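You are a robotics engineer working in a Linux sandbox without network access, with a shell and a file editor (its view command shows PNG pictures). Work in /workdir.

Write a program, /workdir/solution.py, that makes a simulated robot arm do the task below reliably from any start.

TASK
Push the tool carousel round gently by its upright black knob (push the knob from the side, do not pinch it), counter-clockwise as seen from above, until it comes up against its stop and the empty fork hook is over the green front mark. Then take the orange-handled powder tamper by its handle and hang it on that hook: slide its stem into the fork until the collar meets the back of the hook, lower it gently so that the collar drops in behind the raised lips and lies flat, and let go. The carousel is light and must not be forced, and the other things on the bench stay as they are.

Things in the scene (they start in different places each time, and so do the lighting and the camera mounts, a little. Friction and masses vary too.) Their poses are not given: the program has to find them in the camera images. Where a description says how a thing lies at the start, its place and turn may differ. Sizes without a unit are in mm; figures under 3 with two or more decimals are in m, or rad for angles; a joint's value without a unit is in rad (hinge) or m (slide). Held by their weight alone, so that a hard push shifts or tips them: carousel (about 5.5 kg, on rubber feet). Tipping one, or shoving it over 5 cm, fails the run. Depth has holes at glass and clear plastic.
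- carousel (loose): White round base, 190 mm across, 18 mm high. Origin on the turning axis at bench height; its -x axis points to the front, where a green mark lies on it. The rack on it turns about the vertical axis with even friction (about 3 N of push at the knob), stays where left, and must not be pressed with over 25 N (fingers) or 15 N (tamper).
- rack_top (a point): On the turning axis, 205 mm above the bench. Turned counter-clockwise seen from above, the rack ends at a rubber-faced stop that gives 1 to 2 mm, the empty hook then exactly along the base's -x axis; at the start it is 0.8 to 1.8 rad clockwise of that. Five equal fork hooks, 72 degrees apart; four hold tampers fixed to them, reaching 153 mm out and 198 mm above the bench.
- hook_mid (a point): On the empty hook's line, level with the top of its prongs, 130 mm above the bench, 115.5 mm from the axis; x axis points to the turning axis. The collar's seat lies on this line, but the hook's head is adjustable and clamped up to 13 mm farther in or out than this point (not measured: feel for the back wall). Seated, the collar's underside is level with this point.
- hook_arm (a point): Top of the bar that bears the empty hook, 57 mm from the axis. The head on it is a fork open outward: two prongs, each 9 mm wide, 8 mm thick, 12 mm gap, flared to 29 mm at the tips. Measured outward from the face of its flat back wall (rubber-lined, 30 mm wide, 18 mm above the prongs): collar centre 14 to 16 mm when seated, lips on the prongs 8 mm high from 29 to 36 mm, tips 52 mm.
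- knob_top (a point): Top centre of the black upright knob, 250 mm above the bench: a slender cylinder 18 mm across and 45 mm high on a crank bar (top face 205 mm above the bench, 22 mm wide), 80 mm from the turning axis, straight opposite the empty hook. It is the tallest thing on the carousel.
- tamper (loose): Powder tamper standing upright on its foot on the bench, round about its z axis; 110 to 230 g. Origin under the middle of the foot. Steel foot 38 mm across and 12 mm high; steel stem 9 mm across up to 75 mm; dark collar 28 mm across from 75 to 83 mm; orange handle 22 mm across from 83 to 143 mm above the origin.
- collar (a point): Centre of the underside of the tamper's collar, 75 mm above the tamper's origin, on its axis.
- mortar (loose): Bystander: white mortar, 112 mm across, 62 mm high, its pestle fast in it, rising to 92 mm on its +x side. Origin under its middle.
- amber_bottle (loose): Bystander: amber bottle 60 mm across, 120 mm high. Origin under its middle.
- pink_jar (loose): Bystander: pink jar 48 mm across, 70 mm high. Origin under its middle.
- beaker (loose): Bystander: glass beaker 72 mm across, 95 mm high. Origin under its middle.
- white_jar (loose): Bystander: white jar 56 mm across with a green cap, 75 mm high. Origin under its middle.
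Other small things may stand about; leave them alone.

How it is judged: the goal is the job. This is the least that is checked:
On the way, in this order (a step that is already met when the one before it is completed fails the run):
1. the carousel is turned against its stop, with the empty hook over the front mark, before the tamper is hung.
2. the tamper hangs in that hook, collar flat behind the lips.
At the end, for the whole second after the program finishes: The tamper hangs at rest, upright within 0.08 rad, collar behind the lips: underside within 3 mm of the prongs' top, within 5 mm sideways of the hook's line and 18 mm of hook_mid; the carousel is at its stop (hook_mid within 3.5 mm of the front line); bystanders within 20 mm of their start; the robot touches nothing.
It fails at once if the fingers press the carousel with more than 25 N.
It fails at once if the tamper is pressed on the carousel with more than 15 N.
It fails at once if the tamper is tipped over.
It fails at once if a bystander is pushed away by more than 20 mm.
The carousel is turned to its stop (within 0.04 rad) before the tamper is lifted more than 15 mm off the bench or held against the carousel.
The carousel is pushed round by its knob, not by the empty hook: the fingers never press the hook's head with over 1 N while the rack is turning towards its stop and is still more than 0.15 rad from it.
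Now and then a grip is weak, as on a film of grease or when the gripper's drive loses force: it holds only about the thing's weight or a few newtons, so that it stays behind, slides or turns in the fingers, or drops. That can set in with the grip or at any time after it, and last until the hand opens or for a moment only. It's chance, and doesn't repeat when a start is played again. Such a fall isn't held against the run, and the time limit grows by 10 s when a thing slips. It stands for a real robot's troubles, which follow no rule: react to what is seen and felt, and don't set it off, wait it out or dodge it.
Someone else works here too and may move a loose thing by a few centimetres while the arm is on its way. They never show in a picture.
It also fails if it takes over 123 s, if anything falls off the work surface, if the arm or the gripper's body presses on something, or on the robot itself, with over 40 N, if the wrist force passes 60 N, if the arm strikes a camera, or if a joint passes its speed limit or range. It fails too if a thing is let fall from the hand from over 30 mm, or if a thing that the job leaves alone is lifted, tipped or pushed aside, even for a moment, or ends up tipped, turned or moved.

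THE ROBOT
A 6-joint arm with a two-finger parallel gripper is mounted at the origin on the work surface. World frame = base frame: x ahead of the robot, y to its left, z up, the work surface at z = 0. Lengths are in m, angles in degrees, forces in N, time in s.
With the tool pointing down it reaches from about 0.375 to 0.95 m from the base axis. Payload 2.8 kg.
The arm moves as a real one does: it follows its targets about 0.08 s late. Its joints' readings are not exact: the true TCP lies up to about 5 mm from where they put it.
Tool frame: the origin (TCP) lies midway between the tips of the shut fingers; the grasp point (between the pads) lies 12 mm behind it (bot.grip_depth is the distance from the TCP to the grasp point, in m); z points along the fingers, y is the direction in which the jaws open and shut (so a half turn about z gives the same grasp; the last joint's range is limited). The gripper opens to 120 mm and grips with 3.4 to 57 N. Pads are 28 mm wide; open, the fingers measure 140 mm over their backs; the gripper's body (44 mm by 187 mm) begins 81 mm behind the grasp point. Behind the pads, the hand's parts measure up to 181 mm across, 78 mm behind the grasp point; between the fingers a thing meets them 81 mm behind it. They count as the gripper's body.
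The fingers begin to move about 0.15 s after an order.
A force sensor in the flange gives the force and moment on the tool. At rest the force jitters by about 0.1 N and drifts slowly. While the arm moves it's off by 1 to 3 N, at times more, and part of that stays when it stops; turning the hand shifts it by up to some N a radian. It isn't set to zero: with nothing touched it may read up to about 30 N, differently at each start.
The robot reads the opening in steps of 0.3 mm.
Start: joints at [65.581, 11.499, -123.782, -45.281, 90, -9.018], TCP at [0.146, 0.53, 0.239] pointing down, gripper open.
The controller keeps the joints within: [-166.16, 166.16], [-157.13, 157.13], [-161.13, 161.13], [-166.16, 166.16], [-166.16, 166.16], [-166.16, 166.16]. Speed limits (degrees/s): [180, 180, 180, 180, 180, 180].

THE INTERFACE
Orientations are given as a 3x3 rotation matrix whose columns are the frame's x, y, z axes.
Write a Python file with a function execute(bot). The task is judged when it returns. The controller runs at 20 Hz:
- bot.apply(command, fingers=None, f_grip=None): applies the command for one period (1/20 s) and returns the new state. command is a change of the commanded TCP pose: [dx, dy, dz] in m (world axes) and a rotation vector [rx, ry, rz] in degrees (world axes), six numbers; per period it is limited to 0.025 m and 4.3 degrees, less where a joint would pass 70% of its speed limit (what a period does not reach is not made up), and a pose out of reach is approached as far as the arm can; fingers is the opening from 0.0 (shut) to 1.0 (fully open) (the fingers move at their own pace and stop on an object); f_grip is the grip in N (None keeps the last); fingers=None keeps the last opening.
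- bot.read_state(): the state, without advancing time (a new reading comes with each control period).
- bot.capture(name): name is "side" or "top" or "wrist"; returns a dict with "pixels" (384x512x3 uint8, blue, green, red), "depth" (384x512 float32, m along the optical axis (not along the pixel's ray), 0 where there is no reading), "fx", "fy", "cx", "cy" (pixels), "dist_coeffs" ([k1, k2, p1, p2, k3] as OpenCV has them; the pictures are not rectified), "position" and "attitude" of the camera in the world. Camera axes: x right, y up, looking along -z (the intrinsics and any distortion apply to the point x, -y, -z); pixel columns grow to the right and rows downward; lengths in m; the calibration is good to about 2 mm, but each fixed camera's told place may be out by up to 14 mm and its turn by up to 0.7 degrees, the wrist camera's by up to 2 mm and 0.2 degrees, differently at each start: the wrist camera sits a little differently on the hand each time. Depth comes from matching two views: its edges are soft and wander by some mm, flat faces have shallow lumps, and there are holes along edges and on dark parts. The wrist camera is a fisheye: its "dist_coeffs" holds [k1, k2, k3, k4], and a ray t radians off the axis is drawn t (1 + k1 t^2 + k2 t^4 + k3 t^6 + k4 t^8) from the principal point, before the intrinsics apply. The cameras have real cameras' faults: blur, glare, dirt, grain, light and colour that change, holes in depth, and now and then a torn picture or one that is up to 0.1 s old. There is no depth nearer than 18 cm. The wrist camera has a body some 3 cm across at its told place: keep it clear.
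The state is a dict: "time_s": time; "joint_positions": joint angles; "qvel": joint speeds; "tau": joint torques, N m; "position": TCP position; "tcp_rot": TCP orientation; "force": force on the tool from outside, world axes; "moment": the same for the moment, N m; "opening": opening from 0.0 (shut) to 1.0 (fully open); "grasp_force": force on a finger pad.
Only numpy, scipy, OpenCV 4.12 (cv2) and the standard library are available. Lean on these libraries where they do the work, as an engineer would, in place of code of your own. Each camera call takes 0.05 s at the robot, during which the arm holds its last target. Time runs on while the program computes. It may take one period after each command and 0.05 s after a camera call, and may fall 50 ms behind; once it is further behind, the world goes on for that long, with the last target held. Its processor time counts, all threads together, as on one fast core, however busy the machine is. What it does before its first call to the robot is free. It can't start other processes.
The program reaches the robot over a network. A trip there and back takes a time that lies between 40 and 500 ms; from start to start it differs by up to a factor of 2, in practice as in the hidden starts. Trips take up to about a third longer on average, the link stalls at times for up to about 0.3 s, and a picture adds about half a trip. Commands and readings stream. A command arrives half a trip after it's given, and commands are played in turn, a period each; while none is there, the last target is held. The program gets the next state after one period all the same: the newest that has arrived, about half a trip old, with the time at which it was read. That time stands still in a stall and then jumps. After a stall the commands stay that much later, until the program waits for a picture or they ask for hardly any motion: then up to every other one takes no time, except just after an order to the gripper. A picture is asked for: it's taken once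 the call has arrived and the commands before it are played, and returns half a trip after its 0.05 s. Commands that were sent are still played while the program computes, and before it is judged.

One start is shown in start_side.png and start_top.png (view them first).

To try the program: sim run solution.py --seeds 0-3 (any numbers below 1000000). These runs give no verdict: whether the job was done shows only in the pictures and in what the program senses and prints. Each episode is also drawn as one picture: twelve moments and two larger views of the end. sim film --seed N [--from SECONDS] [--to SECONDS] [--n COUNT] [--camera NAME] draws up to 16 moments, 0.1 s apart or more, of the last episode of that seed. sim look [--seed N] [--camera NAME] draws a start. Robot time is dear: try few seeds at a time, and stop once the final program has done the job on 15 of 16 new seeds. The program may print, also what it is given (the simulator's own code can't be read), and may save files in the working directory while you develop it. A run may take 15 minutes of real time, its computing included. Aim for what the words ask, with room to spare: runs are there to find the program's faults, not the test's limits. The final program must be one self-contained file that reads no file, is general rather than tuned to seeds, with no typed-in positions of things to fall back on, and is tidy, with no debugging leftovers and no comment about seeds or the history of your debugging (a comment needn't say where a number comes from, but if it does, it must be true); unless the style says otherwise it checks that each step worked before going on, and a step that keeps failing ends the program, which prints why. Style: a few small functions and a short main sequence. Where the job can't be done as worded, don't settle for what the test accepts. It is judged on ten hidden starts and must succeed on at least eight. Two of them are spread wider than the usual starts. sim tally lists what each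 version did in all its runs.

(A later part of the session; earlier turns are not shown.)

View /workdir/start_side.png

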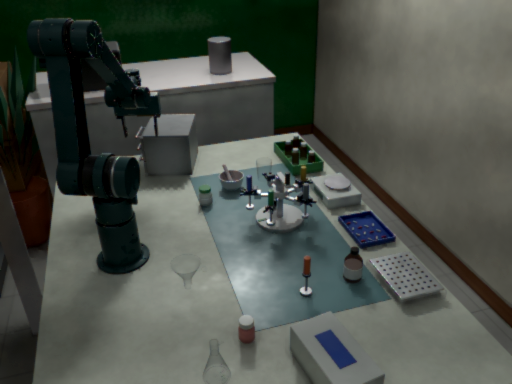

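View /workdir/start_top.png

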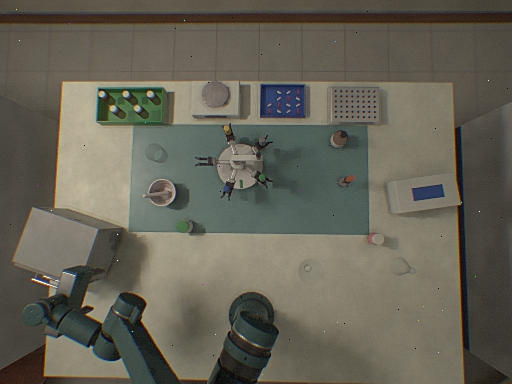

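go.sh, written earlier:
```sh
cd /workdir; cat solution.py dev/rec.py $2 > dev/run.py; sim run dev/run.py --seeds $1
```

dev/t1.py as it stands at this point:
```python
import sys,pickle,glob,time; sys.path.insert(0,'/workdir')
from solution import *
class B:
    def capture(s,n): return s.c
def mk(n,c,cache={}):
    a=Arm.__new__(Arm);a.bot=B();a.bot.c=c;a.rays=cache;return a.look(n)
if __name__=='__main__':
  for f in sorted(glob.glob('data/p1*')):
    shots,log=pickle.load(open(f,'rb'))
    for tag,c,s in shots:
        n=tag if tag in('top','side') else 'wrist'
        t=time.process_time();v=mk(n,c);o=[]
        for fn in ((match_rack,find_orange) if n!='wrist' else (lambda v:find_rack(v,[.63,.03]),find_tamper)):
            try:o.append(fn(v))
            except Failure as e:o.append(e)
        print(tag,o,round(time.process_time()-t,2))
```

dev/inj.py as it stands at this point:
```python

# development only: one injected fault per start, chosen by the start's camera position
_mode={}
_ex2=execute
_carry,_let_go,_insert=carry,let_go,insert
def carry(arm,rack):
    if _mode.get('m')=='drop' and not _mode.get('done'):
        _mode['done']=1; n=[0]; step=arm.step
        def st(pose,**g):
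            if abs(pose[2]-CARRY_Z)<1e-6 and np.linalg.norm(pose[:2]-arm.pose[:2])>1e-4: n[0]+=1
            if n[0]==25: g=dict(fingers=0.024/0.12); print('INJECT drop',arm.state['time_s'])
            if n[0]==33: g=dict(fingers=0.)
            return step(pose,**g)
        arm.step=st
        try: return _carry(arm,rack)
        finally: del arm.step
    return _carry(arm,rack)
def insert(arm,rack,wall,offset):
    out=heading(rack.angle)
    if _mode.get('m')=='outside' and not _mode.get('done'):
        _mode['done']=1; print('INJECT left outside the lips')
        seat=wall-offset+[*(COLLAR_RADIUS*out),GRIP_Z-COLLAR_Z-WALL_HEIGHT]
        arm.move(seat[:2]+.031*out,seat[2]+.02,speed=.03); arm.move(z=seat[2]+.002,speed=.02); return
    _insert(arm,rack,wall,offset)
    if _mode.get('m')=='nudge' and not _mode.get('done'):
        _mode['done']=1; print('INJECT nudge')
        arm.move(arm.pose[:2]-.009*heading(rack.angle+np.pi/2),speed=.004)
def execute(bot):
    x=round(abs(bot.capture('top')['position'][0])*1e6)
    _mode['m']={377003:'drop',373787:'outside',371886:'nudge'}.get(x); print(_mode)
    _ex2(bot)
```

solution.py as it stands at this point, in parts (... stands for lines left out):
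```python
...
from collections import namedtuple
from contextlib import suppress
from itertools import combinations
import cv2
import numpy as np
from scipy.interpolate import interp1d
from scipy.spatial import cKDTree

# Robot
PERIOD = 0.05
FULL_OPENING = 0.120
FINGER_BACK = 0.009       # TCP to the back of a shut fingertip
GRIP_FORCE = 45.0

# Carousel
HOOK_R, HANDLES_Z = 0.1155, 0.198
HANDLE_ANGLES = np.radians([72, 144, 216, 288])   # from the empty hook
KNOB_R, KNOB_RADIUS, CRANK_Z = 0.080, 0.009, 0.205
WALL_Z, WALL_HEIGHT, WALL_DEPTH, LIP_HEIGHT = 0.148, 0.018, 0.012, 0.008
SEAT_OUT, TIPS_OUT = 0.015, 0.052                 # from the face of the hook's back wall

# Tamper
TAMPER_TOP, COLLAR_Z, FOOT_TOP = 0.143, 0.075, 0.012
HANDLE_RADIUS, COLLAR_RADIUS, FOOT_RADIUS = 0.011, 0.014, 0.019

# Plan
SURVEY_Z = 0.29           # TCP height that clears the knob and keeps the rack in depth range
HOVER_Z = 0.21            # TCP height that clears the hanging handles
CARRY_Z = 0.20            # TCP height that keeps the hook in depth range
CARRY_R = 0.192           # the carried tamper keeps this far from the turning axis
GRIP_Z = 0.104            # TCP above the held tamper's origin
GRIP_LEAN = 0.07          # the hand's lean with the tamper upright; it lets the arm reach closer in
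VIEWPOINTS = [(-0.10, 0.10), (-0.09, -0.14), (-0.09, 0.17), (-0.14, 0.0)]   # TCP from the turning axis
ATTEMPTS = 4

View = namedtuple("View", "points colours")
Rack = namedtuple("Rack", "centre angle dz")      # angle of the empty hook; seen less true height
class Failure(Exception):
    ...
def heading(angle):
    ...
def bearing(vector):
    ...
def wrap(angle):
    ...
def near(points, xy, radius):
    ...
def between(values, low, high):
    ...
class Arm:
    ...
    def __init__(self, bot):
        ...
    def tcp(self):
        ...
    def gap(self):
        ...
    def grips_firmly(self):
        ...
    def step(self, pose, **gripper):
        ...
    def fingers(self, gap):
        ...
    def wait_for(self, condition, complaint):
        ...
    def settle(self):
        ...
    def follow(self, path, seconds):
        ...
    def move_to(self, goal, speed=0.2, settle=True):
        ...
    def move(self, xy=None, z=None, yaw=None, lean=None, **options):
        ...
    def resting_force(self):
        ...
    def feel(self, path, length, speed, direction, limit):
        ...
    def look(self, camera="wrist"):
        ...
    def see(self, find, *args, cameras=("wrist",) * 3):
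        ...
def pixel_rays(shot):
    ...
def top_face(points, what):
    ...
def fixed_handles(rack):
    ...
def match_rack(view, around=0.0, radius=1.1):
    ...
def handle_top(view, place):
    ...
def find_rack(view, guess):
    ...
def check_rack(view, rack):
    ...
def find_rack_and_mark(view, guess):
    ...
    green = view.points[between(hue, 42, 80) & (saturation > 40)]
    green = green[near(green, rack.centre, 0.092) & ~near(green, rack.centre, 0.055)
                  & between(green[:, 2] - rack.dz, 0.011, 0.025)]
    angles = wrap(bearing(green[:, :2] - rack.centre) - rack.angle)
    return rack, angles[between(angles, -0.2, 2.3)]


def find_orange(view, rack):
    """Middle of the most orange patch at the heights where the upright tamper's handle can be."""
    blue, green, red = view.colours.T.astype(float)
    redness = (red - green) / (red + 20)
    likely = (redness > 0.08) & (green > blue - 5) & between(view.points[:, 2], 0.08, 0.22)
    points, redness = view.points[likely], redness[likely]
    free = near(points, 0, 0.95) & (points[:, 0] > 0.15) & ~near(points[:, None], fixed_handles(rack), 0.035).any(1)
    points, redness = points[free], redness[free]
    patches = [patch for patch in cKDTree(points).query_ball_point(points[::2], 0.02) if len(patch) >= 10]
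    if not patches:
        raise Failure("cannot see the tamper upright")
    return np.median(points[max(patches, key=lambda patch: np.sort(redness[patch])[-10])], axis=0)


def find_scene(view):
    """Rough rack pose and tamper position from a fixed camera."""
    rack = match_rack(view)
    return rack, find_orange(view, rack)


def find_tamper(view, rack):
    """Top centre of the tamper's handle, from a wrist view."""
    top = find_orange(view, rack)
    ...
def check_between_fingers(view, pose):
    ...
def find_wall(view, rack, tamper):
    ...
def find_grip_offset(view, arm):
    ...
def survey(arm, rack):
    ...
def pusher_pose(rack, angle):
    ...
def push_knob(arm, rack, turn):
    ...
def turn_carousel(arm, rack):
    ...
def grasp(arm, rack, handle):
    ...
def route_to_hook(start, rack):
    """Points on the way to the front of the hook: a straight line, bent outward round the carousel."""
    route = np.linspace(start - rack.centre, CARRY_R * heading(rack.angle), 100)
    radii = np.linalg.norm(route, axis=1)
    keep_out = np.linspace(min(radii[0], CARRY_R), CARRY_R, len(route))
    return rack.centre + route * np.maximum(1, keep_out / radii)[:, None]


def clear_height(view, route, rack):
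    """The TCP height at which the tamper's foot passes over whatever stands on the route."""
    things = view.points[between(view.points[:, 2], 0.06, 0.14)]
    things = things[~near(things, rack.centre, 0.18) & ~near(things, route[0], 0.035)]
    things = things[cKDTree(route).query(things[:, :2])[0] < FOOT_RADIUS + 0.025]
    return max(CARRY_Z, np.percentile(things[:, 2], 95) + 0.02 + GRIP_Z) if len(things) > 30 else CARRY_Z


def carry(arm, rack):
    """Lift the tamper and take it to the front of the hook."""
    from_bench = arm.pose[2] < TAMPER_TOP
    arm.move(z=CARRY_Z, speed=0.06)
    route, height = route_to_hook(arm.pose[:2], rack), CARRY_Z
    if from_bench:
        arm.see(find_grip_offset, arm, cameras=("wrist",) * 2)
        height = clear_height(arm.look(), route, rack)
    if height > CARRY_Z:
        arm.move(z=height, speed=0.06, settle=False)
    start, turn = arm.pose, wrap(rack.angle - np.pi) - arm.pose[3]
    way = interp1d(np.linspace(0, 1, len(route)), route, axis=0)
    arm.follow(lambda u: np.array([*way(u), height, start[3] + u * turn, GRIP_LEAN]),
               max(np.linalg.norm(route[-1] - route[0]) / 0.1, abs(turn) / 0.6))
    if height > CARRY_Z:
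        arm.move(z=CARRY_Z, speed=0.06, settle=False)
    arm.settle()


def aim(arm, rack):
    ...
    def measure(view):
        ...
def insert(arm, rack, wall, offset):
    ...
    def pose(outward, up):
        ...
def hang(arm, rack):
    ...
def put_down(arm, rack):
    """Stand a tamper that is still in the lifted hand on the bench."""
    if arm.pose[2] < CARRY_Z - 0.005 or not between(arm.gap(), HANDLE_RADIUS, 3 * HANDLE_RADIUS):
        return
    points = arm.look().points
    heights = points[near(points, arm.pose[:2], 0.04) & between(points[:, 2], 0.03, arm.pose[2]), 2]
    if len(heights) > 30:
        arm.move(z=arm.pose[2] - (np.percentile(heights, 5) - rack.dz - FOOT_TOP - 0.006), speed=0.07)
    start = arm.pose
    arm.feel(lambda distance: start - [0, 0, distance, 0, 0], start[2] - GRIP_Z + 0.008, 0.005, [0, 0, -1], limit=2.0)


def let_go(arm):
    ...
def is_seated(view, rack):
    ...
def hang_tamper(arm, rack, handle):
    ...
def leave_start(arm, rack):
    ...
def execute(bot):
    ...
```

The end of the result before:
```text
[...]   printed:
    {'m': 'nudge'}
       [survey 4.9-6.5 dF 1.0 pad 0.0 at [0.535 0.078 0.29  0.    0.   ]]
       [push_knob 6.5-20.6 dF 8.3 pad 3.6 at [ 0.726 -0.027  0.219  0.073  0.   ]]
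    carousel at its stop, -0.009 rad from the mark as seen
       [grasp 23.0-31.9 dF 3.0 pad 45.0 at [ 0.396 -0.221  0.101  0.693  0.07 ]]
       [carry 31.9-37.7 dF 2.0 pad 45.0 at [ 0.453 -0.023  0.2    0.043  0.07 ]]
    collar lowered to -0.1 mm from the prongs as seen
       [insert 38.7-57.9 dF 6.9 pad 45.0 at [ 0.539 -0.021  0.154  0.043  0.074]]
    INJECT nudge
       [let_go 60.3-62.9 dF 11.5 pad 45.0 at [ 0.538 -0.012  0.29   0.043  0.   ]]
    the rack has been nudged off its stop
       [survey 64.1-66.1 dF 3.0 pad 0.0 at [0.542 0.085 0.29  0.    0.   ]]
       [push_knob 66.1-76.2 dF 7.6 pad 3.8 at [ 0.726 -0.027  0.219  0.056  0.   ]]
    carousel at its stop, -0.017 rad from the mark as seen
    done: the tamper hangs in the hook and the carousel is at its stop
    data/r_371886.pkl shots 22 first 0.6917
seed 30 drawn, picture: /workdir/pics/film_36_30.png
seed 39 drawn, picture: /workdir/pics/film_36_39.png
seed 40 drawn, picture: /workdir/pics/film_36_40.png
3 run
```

```bash
cd /workdir; sim film --seed 39 --from 37.5 --to 49 --n 8 --camera side; sim film --seed 40 --from 46 --to 54 --n 8 --camera side; python3 - <<'E'
import sys,pickle; sys.path.insert(0,'/workdir/dev')
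from t1 import *
np.set_printoptions(precision=3,suppress=True,linewidth=200)
R=[]
for f,t0,t1 in (('data/r_377003.pkl',44,50),('data/r_373787.pkl',51,61)):
    shots,log=pickle.load(open(f,'rb'));rack=find_rack(mk(*shots[2][:2]),match_rack(mk(*shots[0][:2])))
    rack=[find_rack(mk(n,c),rack) for n,c,s in shots if 22<s['time_s']<27 and s['position'][2]>.28][0]
    S=[x for x in shots if t0<x[2]['time_s']<t1]
    for n,c,s in S:
        try: print(f,n,s['time_s'],s['position'],find_orange(mk(n,c),rack))
        except Failure as e: print(e)
    R.append(np.hstack([cv2.resize(x[1]['pixels'][80:300,120:420],None,fx=2.5,fy=2.5,interpolation=cv2.INTER_CUBIC) for x in (S[0],S[-1])]))
cv2.imwrite('/tmp/m.png',np.vstack(R))
E
```

View /tmp/m.png

```text
picture: /workdir/pics/part_1_39.png
picture: /workdir/pics/part_2_40.png
Traceback (most recent call last):
  File "<stdin>", line 6, in <module>
  File "/workdir/dev/t1.py", line 6, in mk
    a=Arm.__new__(Arm);a.bot=B();a.bot.c=c;a.rays=cache;return a.look(n)
                                                               ~~~~~~^^^
  File "/workdir/solution.py", line 156, in look
    self.state = self.bot.read_state()
                 ^^^^^^^^^^^^^^^^^^^
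AttributeError: 'B' object has no attribute 'read_state'
```

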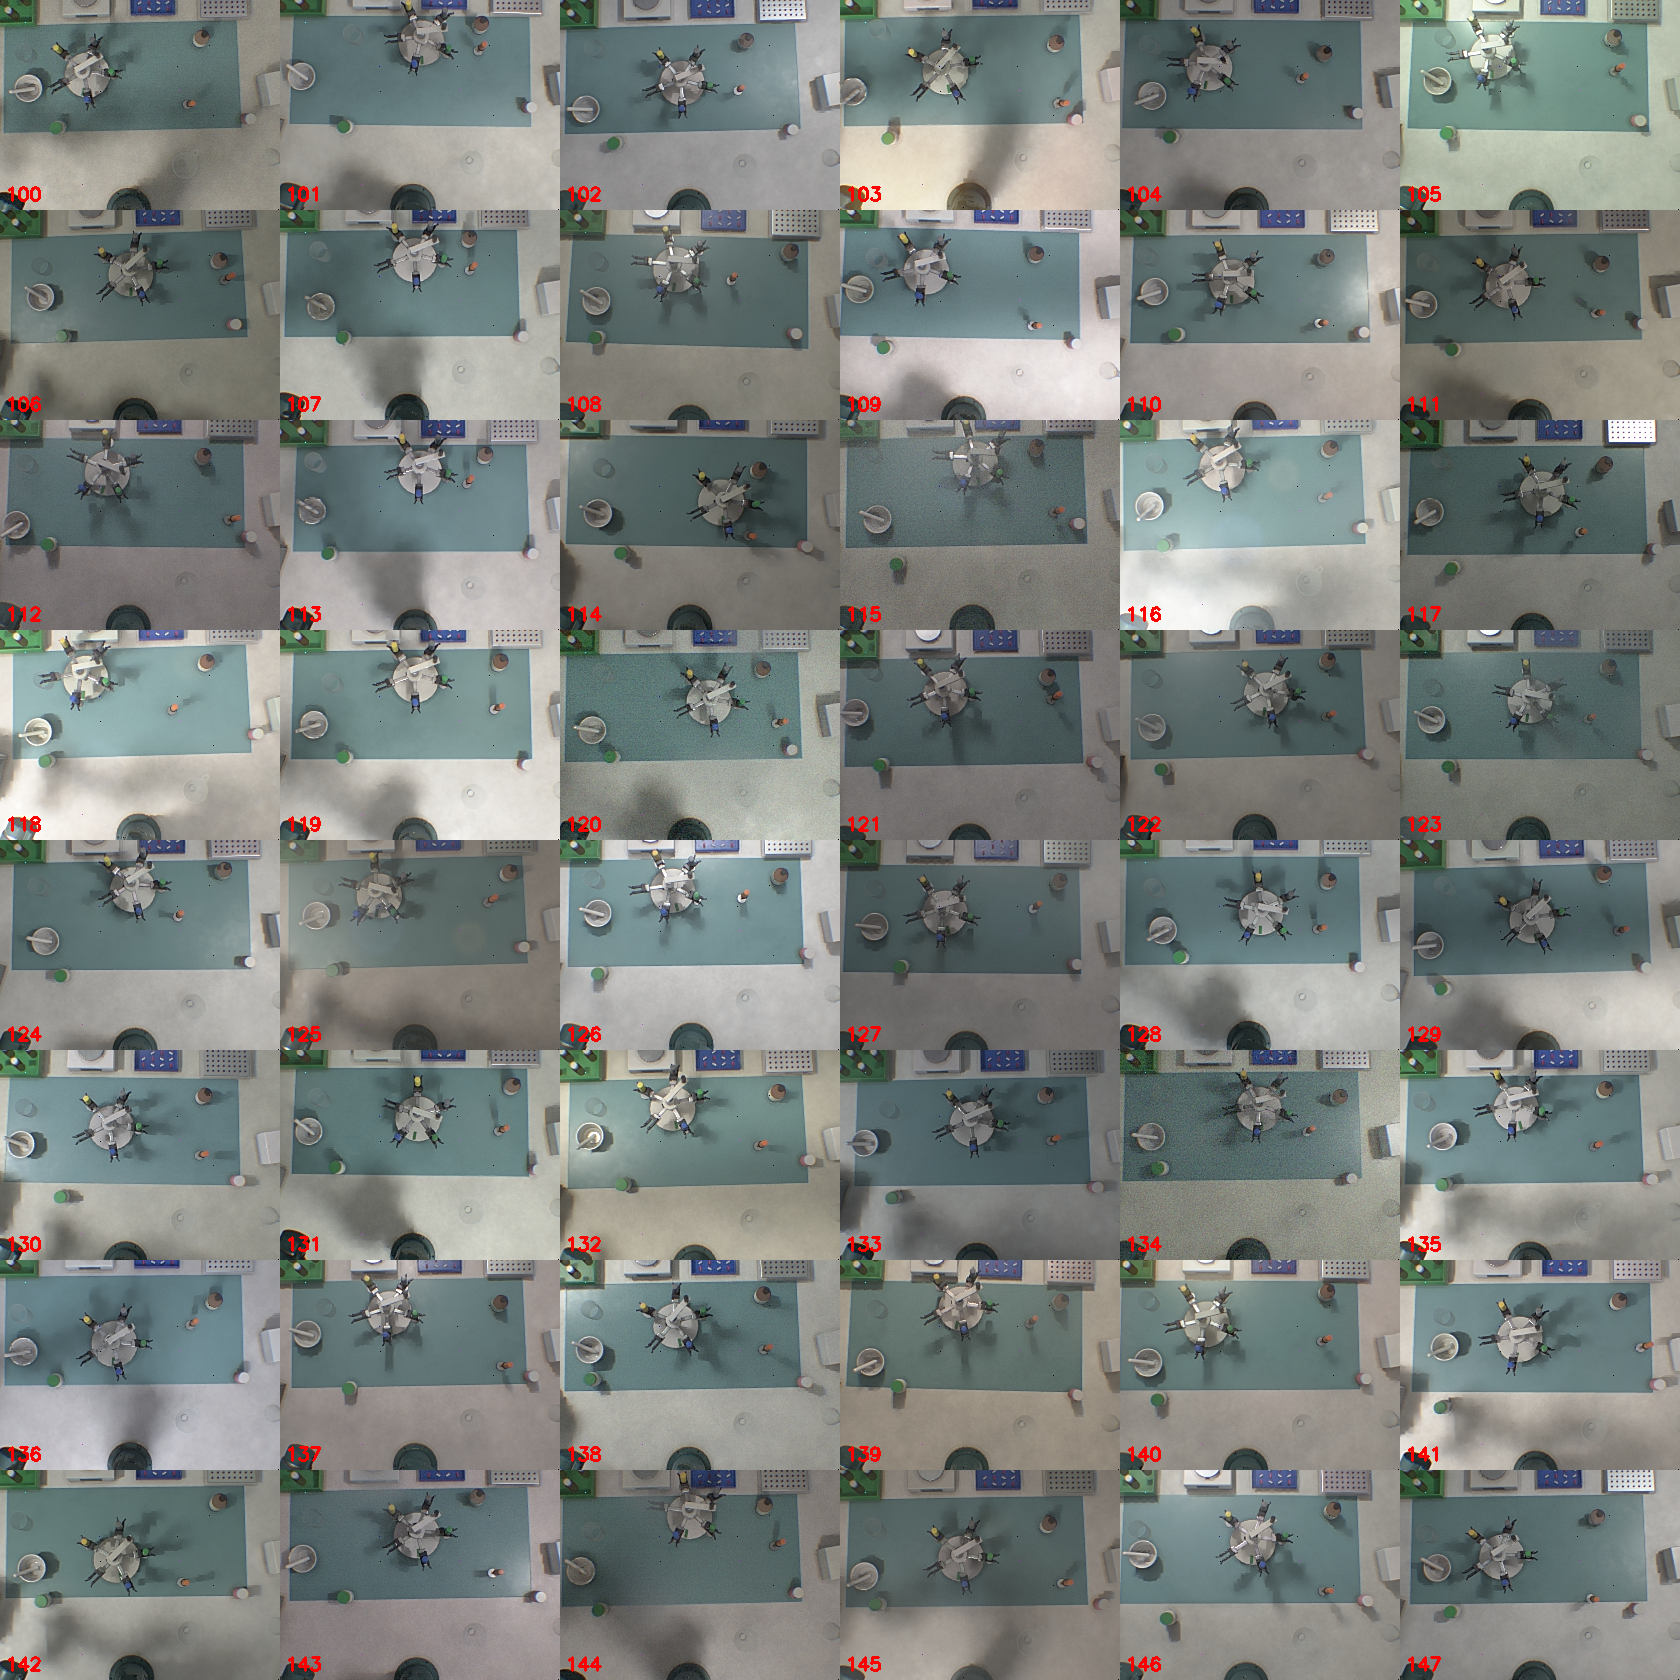

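```bash
cd /workdir; sed -i 's/^    def capture(s,n): return s.c/&\n    def read_state(s): return None/' dev/t1.py; python3 - <<'E'
import sys,pickle; sys.path.insert(0,'/workdir/dev')
from t1 import *
np.set_printoptions(precision=3,suppress=True,linewidth=200)
R=[]
for f,t0,t1 in (('data/r_377003.pkl',44,50),('data/r_373787.pkl',51,61)):
    shots,log=pickle.load(open(f,'rb'));rack=match_rack(mk(*shots[0][:2]))
    rack=[find_rack(mk(n,c),rack) for n,c,s in shots if 22<s['time_s']<27 and s['position'][2]>.28][0]
    S=[x for x in shots if t0<x[2]['time_s']<t1];print(fixed_handles(rack))
    for n,c,s in S:
        try: print(f,n,s['time_s'],s['position'],find_orange(mk(n,c),rack))
        except Failure as e: print(e)
    R.append(np.hstack([cv2.resize(x[1]['pixels'][80:300,120:420],None,fx=2.5,fy=2.5,interpolation=cv2.INTER_CUBIC) for x in (S[0],S[-1])]))
cv2.imwrite('/tmp/m2.png',np.vstack(R))
E
```

View /tmp/m2.png

View /workdir/pics/part_1_39.png

```text
[[0.593 0.014]
 [0.726 0.043]
 [0.739 0.178]
 [0.615 0.233]]
data/r_377003.pkl wrist 44.55 [0.448 0.14  0.29 ] [0.709 0.116 0.204]
data/r_377003.pkl wrist 46.8833 [0.709 0.115 0.289] [0.56  0.122 0.129]
data/r_377003.pkl wrist 47.3083 [0.709 0.115 0.289] [0.558 0.119 0.13 ]
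data/r_377003.pkl wrist 47.6583 [0.709 0.115 0.29 ] [0.557 0.119 0.13 ]
cannot see the tamper upright
[[ 0.619 -0.119]
 [ 0.754 -0.106]
 [ 0.784  0.026]
 [ 0.668  0.096]]
data/r_373787.pkl wrist 52.0083 [0.544 0.009 0.29 ] [ 0.645 -0.34   0.102]
data/r_373787.pkl wrist 56.3917 [ 0.645 -0.34   0.21 ] [ 0.649 -0.342  0.104]
data/r_373787.pkl wrist 56.8667 [ 0.645 -0.34   0.21 ] [ 0.647 -0.342  0.104]
data/r_373787.pkl wrist 57.3667 [ 0.645 -0.34   0.21 ] [ 0.647 -0.342  0.104]
data/r_373787.pkl wrist 59.7917 [ 0.645 -0.34   0.29 ] [ 0.566 -0.009  0.124]
```

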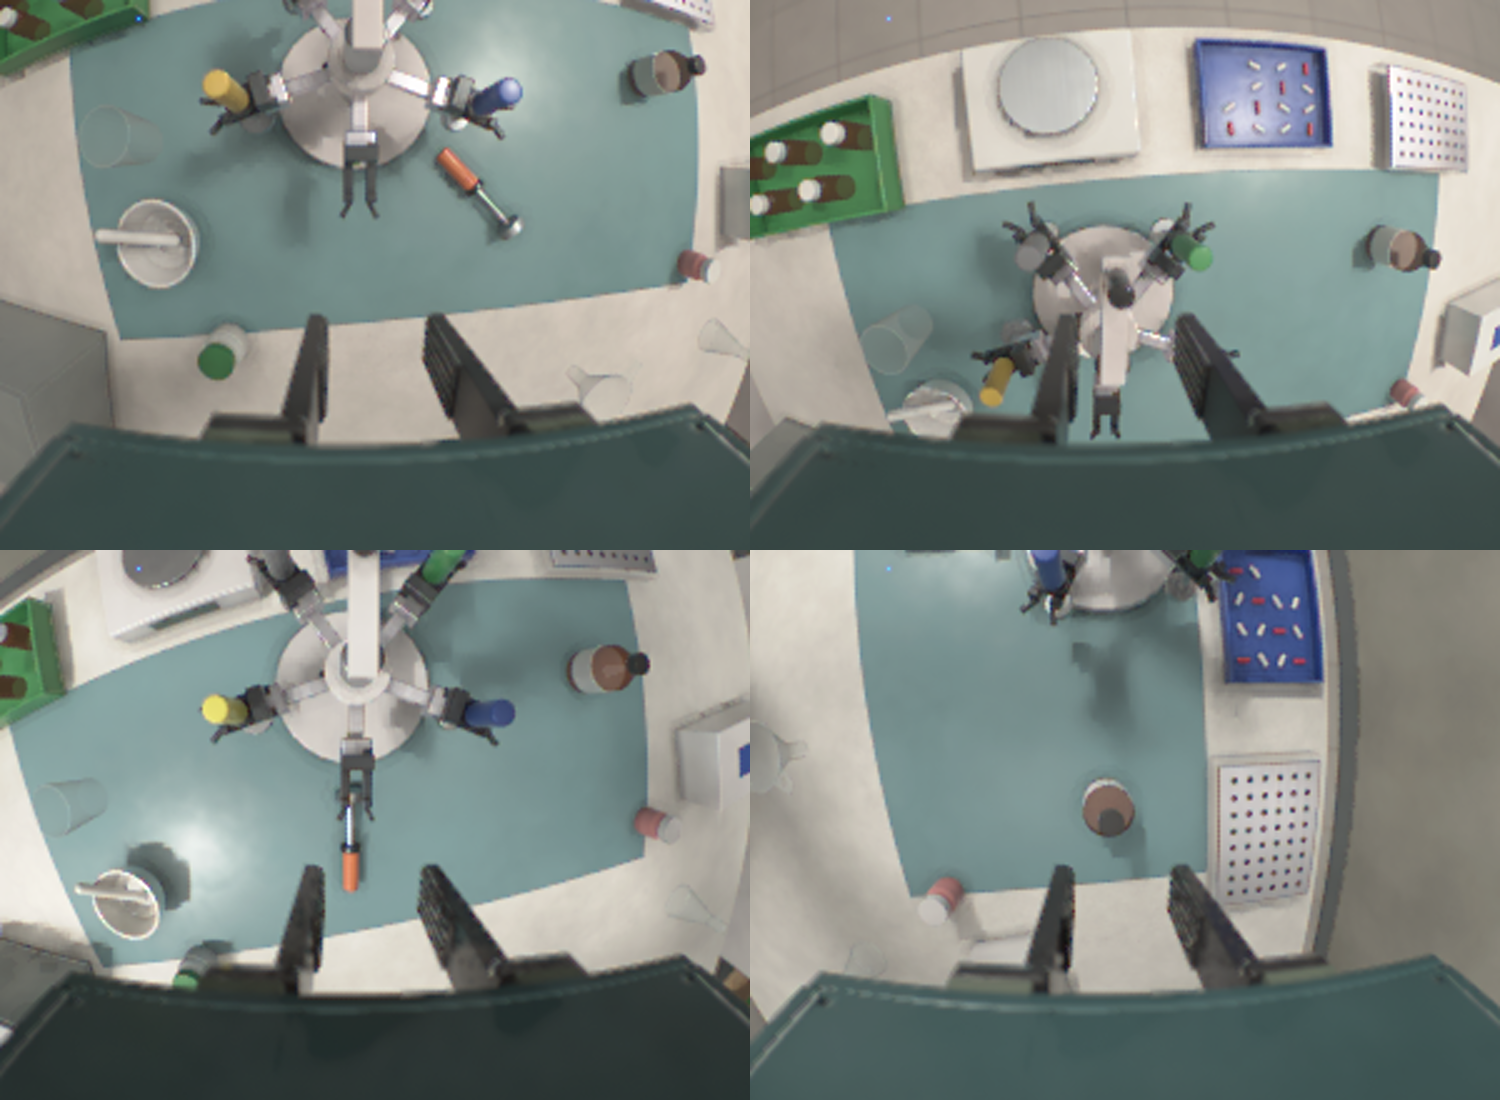

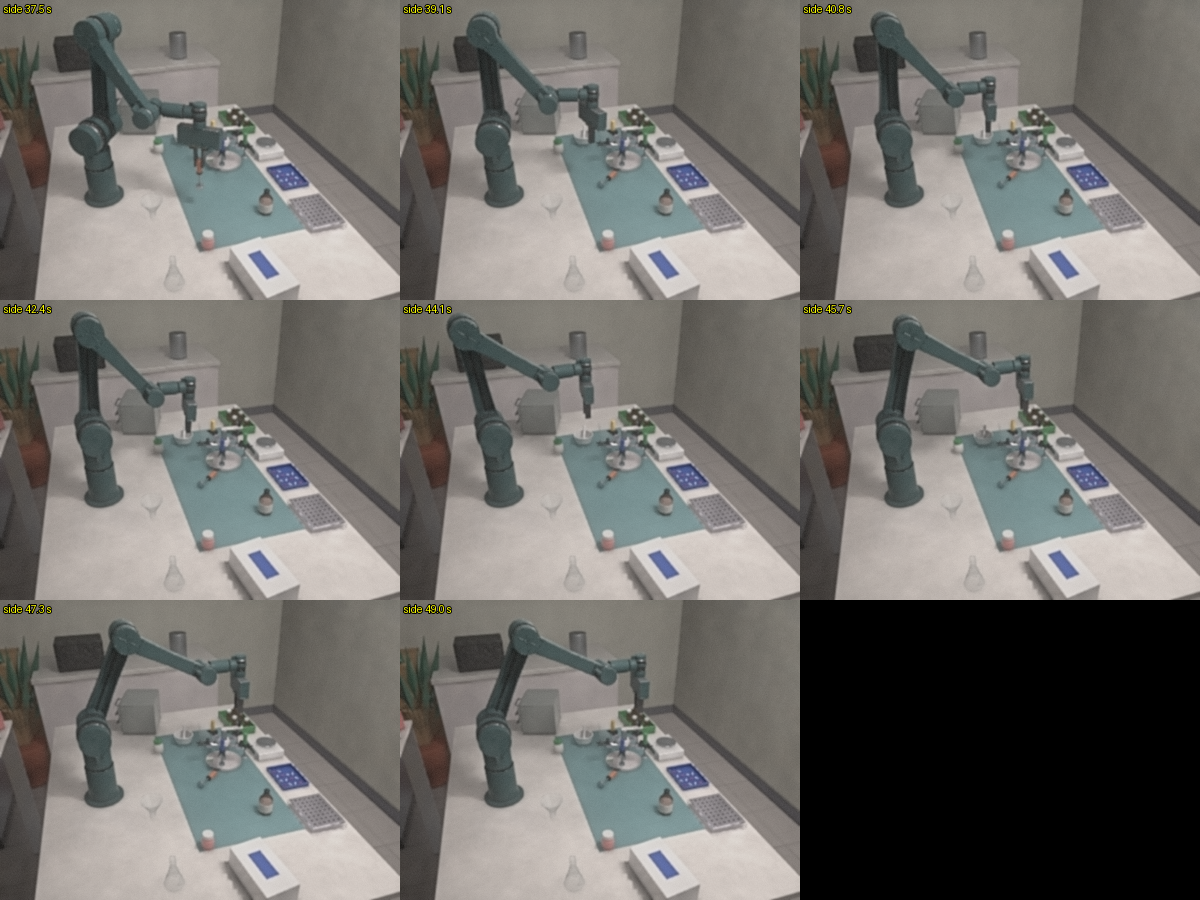

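```bash
cd /workdir; python3 - <<'E'
import sys,pickle; sys.path.insert(0,'/workdir/dev')
from t1 import *
np.set_printoptions(precision=3,suppress=True,linewidth=200)
def patches(view,rack):
    blue, green, red = view.colours.T.astype(float)
    redness = (red - green) / (red + 20)
    likely = (redness > 0.08) & (green > blue - 5) & between(view.points[:, 2], 0.08, 0.22)
    points, redness = view.points[likely], redness[likely]
    free = near(points, 0, 0.95) & (points[:, 0] > 0.15) & ~near(points[:, None], fixed_handles(rack), 0.035).any(1)
    points, redness = points[free], redness[free];o=[]
    for k in range(2):
        P=[p for p in cKDTree(points).query_ball_point(points[::2], 0.02) if len(p) >= 10]
        if not P: break
        b=max(P,key=lambda p:np.sort(redness[p])[-10]);m=np.median(points[b],0)
        o.append(f"{np.sort(redness[b])[-10]:.2f}/{len(b)}"+(f"@r{np.linalg.norm(m[:2]-rack.centre):.2f}z{m[2]:.2f}" if k else ""))
        keep=~near(points,m[:2],.05);points,redness=points[keep],redness[keep]
    return '|'.join(o) or '-'
for f in sorted(glob.glob('data/r_*')):
    shots,log=pickle.load(open(f,'rb'))
    rack=match_rack(mk(*shots[0][:2]));o=[]
    for n,c,s in shots:
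        if s['grasp_force']>1 or (n=='wrist' and s['opening']<.3): 
            if s['position'][2]>.28:
                try: rack=find_rack(mk(n,c),rack)
                except Failure: pass
            continue
        if n=='wrist' and s['position'][2]<.14: continue
        o.append(n[0]+patches(mk(n,c),rack))
    print(f[7:13],*o[:7])
E
```

```text
357836 t0.27/23|0.11/14@r0.83z0.20 w0.37/134|0.10/11@r0.33z0.12 w0.37/230|0.10/11@r0.34z0.12 w0.38/102|0.11/20@r0.01z0.20 w0.38/108|0.11/19@r0.01z0.20 w0.38/106|0.11/18@r0.01z0.20
365666 t0.35/18|0.19/28@r0.74z0.18 w0.33/130|0.09/10@r0.44z0.11 w0.34/102 w0.34/101 w0.34/94
371886 t0.29/24|0.10/11@r0.29z0.10 w0.37/124 w0.38/200 w0.36/104|0.12/17@r0.07z0.20 w0.37/100|0.11/15@r0.01z0.19 w0.38/102|0.11/16@r0.07z0.20
372505 t0.26/25|0.09/12@r0.87z0.19 w0.36/133 w0.35/126|0.12/14@r0.30z0.11 w0.35/64|0.14/15@r0.30z0.12 w0.35/126|0.11/13@r0.30z0.11 w0.35/205|0.13/16@r0.30z0.11 w0.34/84|0.13/14@r0.01z0.20
373460 t0.29/21|0.12/19@r0.86z0.20 w0.37/130 w0.35/205 w0.36/62 w0.37/142 w0.35/224 w0.35/61|0.11/33@r0.37z0.11
373787 t0.33/23|0.09/13@r0.33z0.11 w0.37/139|0.08/10@r0.33z0.10 w0.37/215 w0.09/10|0.08/11@r0.07z0.21 w0.08/10 w0.08/10 w0.08/10
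376294 t0.33/27 w0.29/136|0.09/11@r0.34z0.11 w0.28/56 w0.29/99 w0.29/77
377003 t- t- s0.45/34|0.09/10@r0.02z0.10 w0.37/133 w0.38/224 w0.09/11|0.08/10@r0.07z0.12 w0.10/17|0.09/12@r0.04z0.12
377284 t0.34/22|0.14/16@r0.32z0.12 w0.37/127|0.12/12@r0.34z0.11 w0.37/93|0.10/13@r0.33z0.10 w0.37/92|0.10/11@r0.33z0.10 w0.37/90|0.10/12@r0.33z0.11
387388 t0.29/25|0.12/12@r0.43z0.12 w0.36/42|0.10/24@r0.07z0.13 w0.36/134 w0.35/93|0.09/15@r0.07z0.13 w0.35/110|0.09/18@r0.07z0.13 w0.35/106|0.09/11@r0.04z0.12
388693 t0.31/20|0.13/13@r0.36z0.12 w0.35/50|0.11/18@r0.36z0.11 w0.33/74|0.16/29@r0.36z0.11 w0.37/100|0.12/24@r0.35z0.11 w0.32/103|0.11/14@r0.34z0.10 w0.33/62|0.10/12@r0.35z0.11 w0.32/89|0.10/12@r0.34z0.11
390924 t0.21/18|0.11/16@r0.75z0.19 w0.33/53|0.09/16@r0.07z0.21 w0.33/129|0.08/10@r0.48z0.10 w0.35/104|0.15/28@r0.47z0.11 w0.35/89|0.15/22@r0.47z0.11 w0.34/100|0.16/27@r0.47z0.11
391618 t0.34/21|0.11/16@r0.19z0.12 w0.37/135 w0.38/222 w0.36/111 w0.36/105|0.08/10@r0.01z0.19 w0.36/104|0.08/10@r0.01z0.19
392219 t0.33/20|0.12/15@r0.37z0.12 w0.35/138 w0.35/230|0.09/11@r0.37z0.12 w0.35/87|0.08/10@r0.37z0.11 w0.35/86|0.08/10@r0.07z0.12 w0.35/91
394367 t0.31/24|0.14/18@r0.30z0.11 w0.34/128|0.08/10@r0.28z0.11 w0.34/230 w0.33/90 w0.33/100 w0.34/77
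```

```bash
cd /workdir; python3 - <<'E'
s=open('solution.py').read()
def sub(a,b,new):
    global s
    i=s.index(a);j=s.index(b,i+1) if b else len(s)
    s=s[:i]+new+s[j:]
def rep(a,b):
    global s
    assert a in s,a
    s=s.replace(a,b)
sub("def find_orange","def find_scene",'''def find_orange(view, rack):
    """Middle of the most orange patch where the handle of a standing or hanging tamper can be."""
    blue, green, red = view.colours.T.astype(float)
    redness = (red - green) / (red + 20)
    coloured = (redness > 0.17) & (green > blue - 5)
    points, redness = view.points[coloured], redness[coloured]
    on_rack = near(points, rack.centre, 0.155)
    possible = (np.where(on_rack, between(points[:, 2], 0.135, 0.22), between(points[:, 2], 0.08, 0.16))
                & near(points, 0, 0.95) & (points[:, 0] > 0.15)
                & ~near(points[:, None], fixed_handles(rack), 0.035).any(axis=1))
    points, redness = points[possible], redness[possible]
    patches = [patch for patch in cKDTree(points).query_ball_point(points, 0.02) if len(patch) >= 10]
    if not patches:
        raise Failure("no upright tamper in sight; it may have fallen over")
    return np.median(points[max(patches, key=lambda patch: np.sort(redness[patch])[-10])], axis=0)


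''')
rep("CARRY_Z = 0.20            # TCP height that keeps the hook in depth range\n","AIM_Z = 0.20              # TCP height that keeps the hook in depth range\nCARRY_Z = 0.165           # TCP height for carrying over a clear bench\n")
rep("GRIP_FORCE = 45.0\n","GRIP_FORCE = 45.0\nINNER_REACH = 0.33        # nearer to its base than this, the arm cannot come down to CARRY_Z\n")
rep("keep_out = np.linspace(min(radii[0], CARRY_R), CARRY_R, len(route))","keep_out = np.minimum(radii[0] + 0.002 * np.arange(len(route)), CARRY_R)")
rep("view.points[:, 2], 0.06, 0.14)]","view.points[:, 2], 0.04, 0.14)]")
rep("    return max(CARRY_Z, np.percentile(things[:, 2], 95) + 0.02 + GRIP_Z) if len(things) > 30 else CARRY_Z","""    lowest = AIM_Z if near(route, 0, INNER_REACH).any() else CARRY_Z
    return max(lowest, np.percentile(things[:, 2], 95) + 0.02 + GRIP_Z) if len(things) > 30 else lowest""")
sub("    from_bench = ","    start, turn =",'''    route = route_to_hook(arm.pose[:2], rack)
    if arm.pose[2] < TAMPER_TOP:
        arm.move(z=CARRY_Z, speed=0.06)
        arm.see(find_grip_offset, arm, cameras=("wrist",) * 2)
        height = clear_height(arm.look(), route, rack)
    else:                                         # out of the hook, over the lips
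        height = arm.pose[2] + 0.03
    if height > arm.pose[2]:
        arm.move(z=height, speed=0.06, settle=False)
''')
rep('''    if height > CARRY_Z:
        arm.move(z=CARRY_Z, speed=0.06, settle=False)
    arm.settle()
''','''    arm.move(z=AIM_Z, speed=0.05)
''')
rep("    if arm.pose[2] < CARRY_Z - 0.005 or not between(arm.gap(), HANDLE_RADIUS, 3 * HANDLE_RADIUS):","""    lifted = arm.pose[2] > TAMPER_TOP and not near(arm.pose, rack.centre, 0.15)
    if not (lifted and between(arm.gap(), HANDLE_RADIUS, 3 * HANDLE_RADIUS)):""")
open('solution.py','w').write(s)
E
cat >> dev/rec.py <<'E'
_ch=clear_height
def clear_height(*a):
    h=_ch(*a); print('   height',round(h,3)); return h
E
sed -i "s/{377003:'drop',373787:'outside',371886:'nudge'}/{377003:'drop',373787:'drop'}/" dev/inj.py
python3 - <<'E'
import sys,pickle; sys.path.insert(0,'/workdir/dev')
from t1 import *
for f in sorted(glob.glob('data/r_*')):
    shots,log=pickle.load(open(f,'rb'))
    try: print(find_scene(mk(*shots[0][:2]))[1].round(2),end=' ')
    except Failure as e: print(f,e)
E
bash dev/go.sh 39,40 dev/inj.py 2>&1 | cut -c1-220
```

```text
[ 0.45 -0.23  0.14] [ 0.46 -0.27  0.13] [ 0.39 -0.23  0.12] [ 0.55 -0.29  0.13] [ 0.44 -0.28  0.14] [ 0.43 -0.39  0.13] [ 0.53 -0.32  0.13] data/r_377003.pkl no upright tamper in sight; it may have fallen over
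[ 0.52 -0.29  0.14] [ 0.54 -0.31  0.14] [ 0.57 -0.26  0.14] [ 0.6  -0.31  0.14] [ 0.37 -0.24  0.14] [ 0.58 -0.24  0.14] [ 0.55 -0.36  0.13] seed 39: ran (48.18 s, 0.53 s of it while the program computed)
  peaks (forces smoothed over 0.04 s; joint_speed as a share of its limit): {'wrist_N': 10.45, 'joint_speed': 0.38}
  printed:
    {'m': 'drop'}
       [survey 5.4-6.9 dF 1.3 pad 0.0 at [0.548 0.215 0.29  0.    0.   ]]
       [push_knob 6.9-22.8 dF 9.2 pad 3.9 at [ 0.716  0.097  0.221 -0.047  0.   ]]
    carousel at its stop, -0.013 rad from the mark as seen
       [grasp 25.1-34.3 dF 6.4 pad 45.0 at [ 0.41  -0.217  0.102  1.005  0.07 ]]
       height 0.165
    INJECT drop 38.0
       [carry 34.3-41.8 dF 2.8 pad 44.9 at [ 0.448  0.142  0.2   -0.107  0.07 ]]
    taking hold again: the grip is weak or lost
       [put_down 42.9-42.9 dF 0.0 pad 0.0 at [ 0.448  0.142  0.2   -0.107  0.07 ]]
       [let_go 42.9-45.1 dF 2.0 pad 0.0 at [ 0.448  0.142  0.29  -0.107  0.   ]]
    stopped: no upright tamper in sight; it may have fallen over
    data/r_377003.pkl shots 21 first 0.7
seed 40: ran (90.82 s, 0.32 s of it while the program computed)
  peaks (forces smoothed over 0.04 s; joint_speed as a share of its limit): {'wrist_N': 8.02, 'joint_speed': 0.53}
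  printed:
    {'m': 'drop'}
       [survey 5.1-6.7 dF 1.0 pad 0.0 at [0.56  0.068 0.29  0.    0.   ]]
       [push_knob 6.7-23.6 dF 8.5 pad 2.9 at [ 0.752 -0.056  0.22  -0.199  0.   ]]
    carousel at its stop, +0.000 rad from the mark as seen
       [grasp 26.2-36.2 dF 3.8 pad 44.9 at [ 0.44  -0.377  0.1    0.967  0.07 ]]
       height 0.165
    INJECT drop 40.3167
       [carry 36.2-44.5 dF 3.2 pad 44.9 at [ 0.491  0.023  0.2   -0.224  0.07 ]]
    taking hold again: the grip is weak or lost
       [put_down 46.0-46.0 dF 0.0 pad 0.0 at [ 0.491  0.023  0.2   -0.224  0.07 ]]
       [let_go 46.0-48.4 dF 1.1 pad 0.0 at [ 0.491  0.023  0.29  -0.224  0.   ]]
       [grasp 48.9-57.7 dF 4.0 pad 45.0 at [ 0.454 -0.267  0.1    0.821  0.07 ]]
       height 0.165
       [carry 57.7-64.9 dF 3.4 pad 45.0 at [ 0.491  0.023  0.2   -0.224  0.07 ]]
    collar lowered to +0.9 mm from the prongs as seen
       [insert 66.0-85.1 dF 7.0 pad 45.0 at [ 0.575  0.002  0.154 -0.224  0.071]]
       [let_go 85.1-87.7 dF 5.5 pad 45.0 at [ 0.575  0.002  0.29  -0.224  0.   ]]
    done: the tamper hangs in the hook and the carousel is at its stop
    data/r_373787.pkl shots 27 first 0.85
seed 39 drawn, picture: /workdir/pics/film_38_39.png
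seed 40 drawn, picture: /workdir/pics/film_38_40.png
2 run
```

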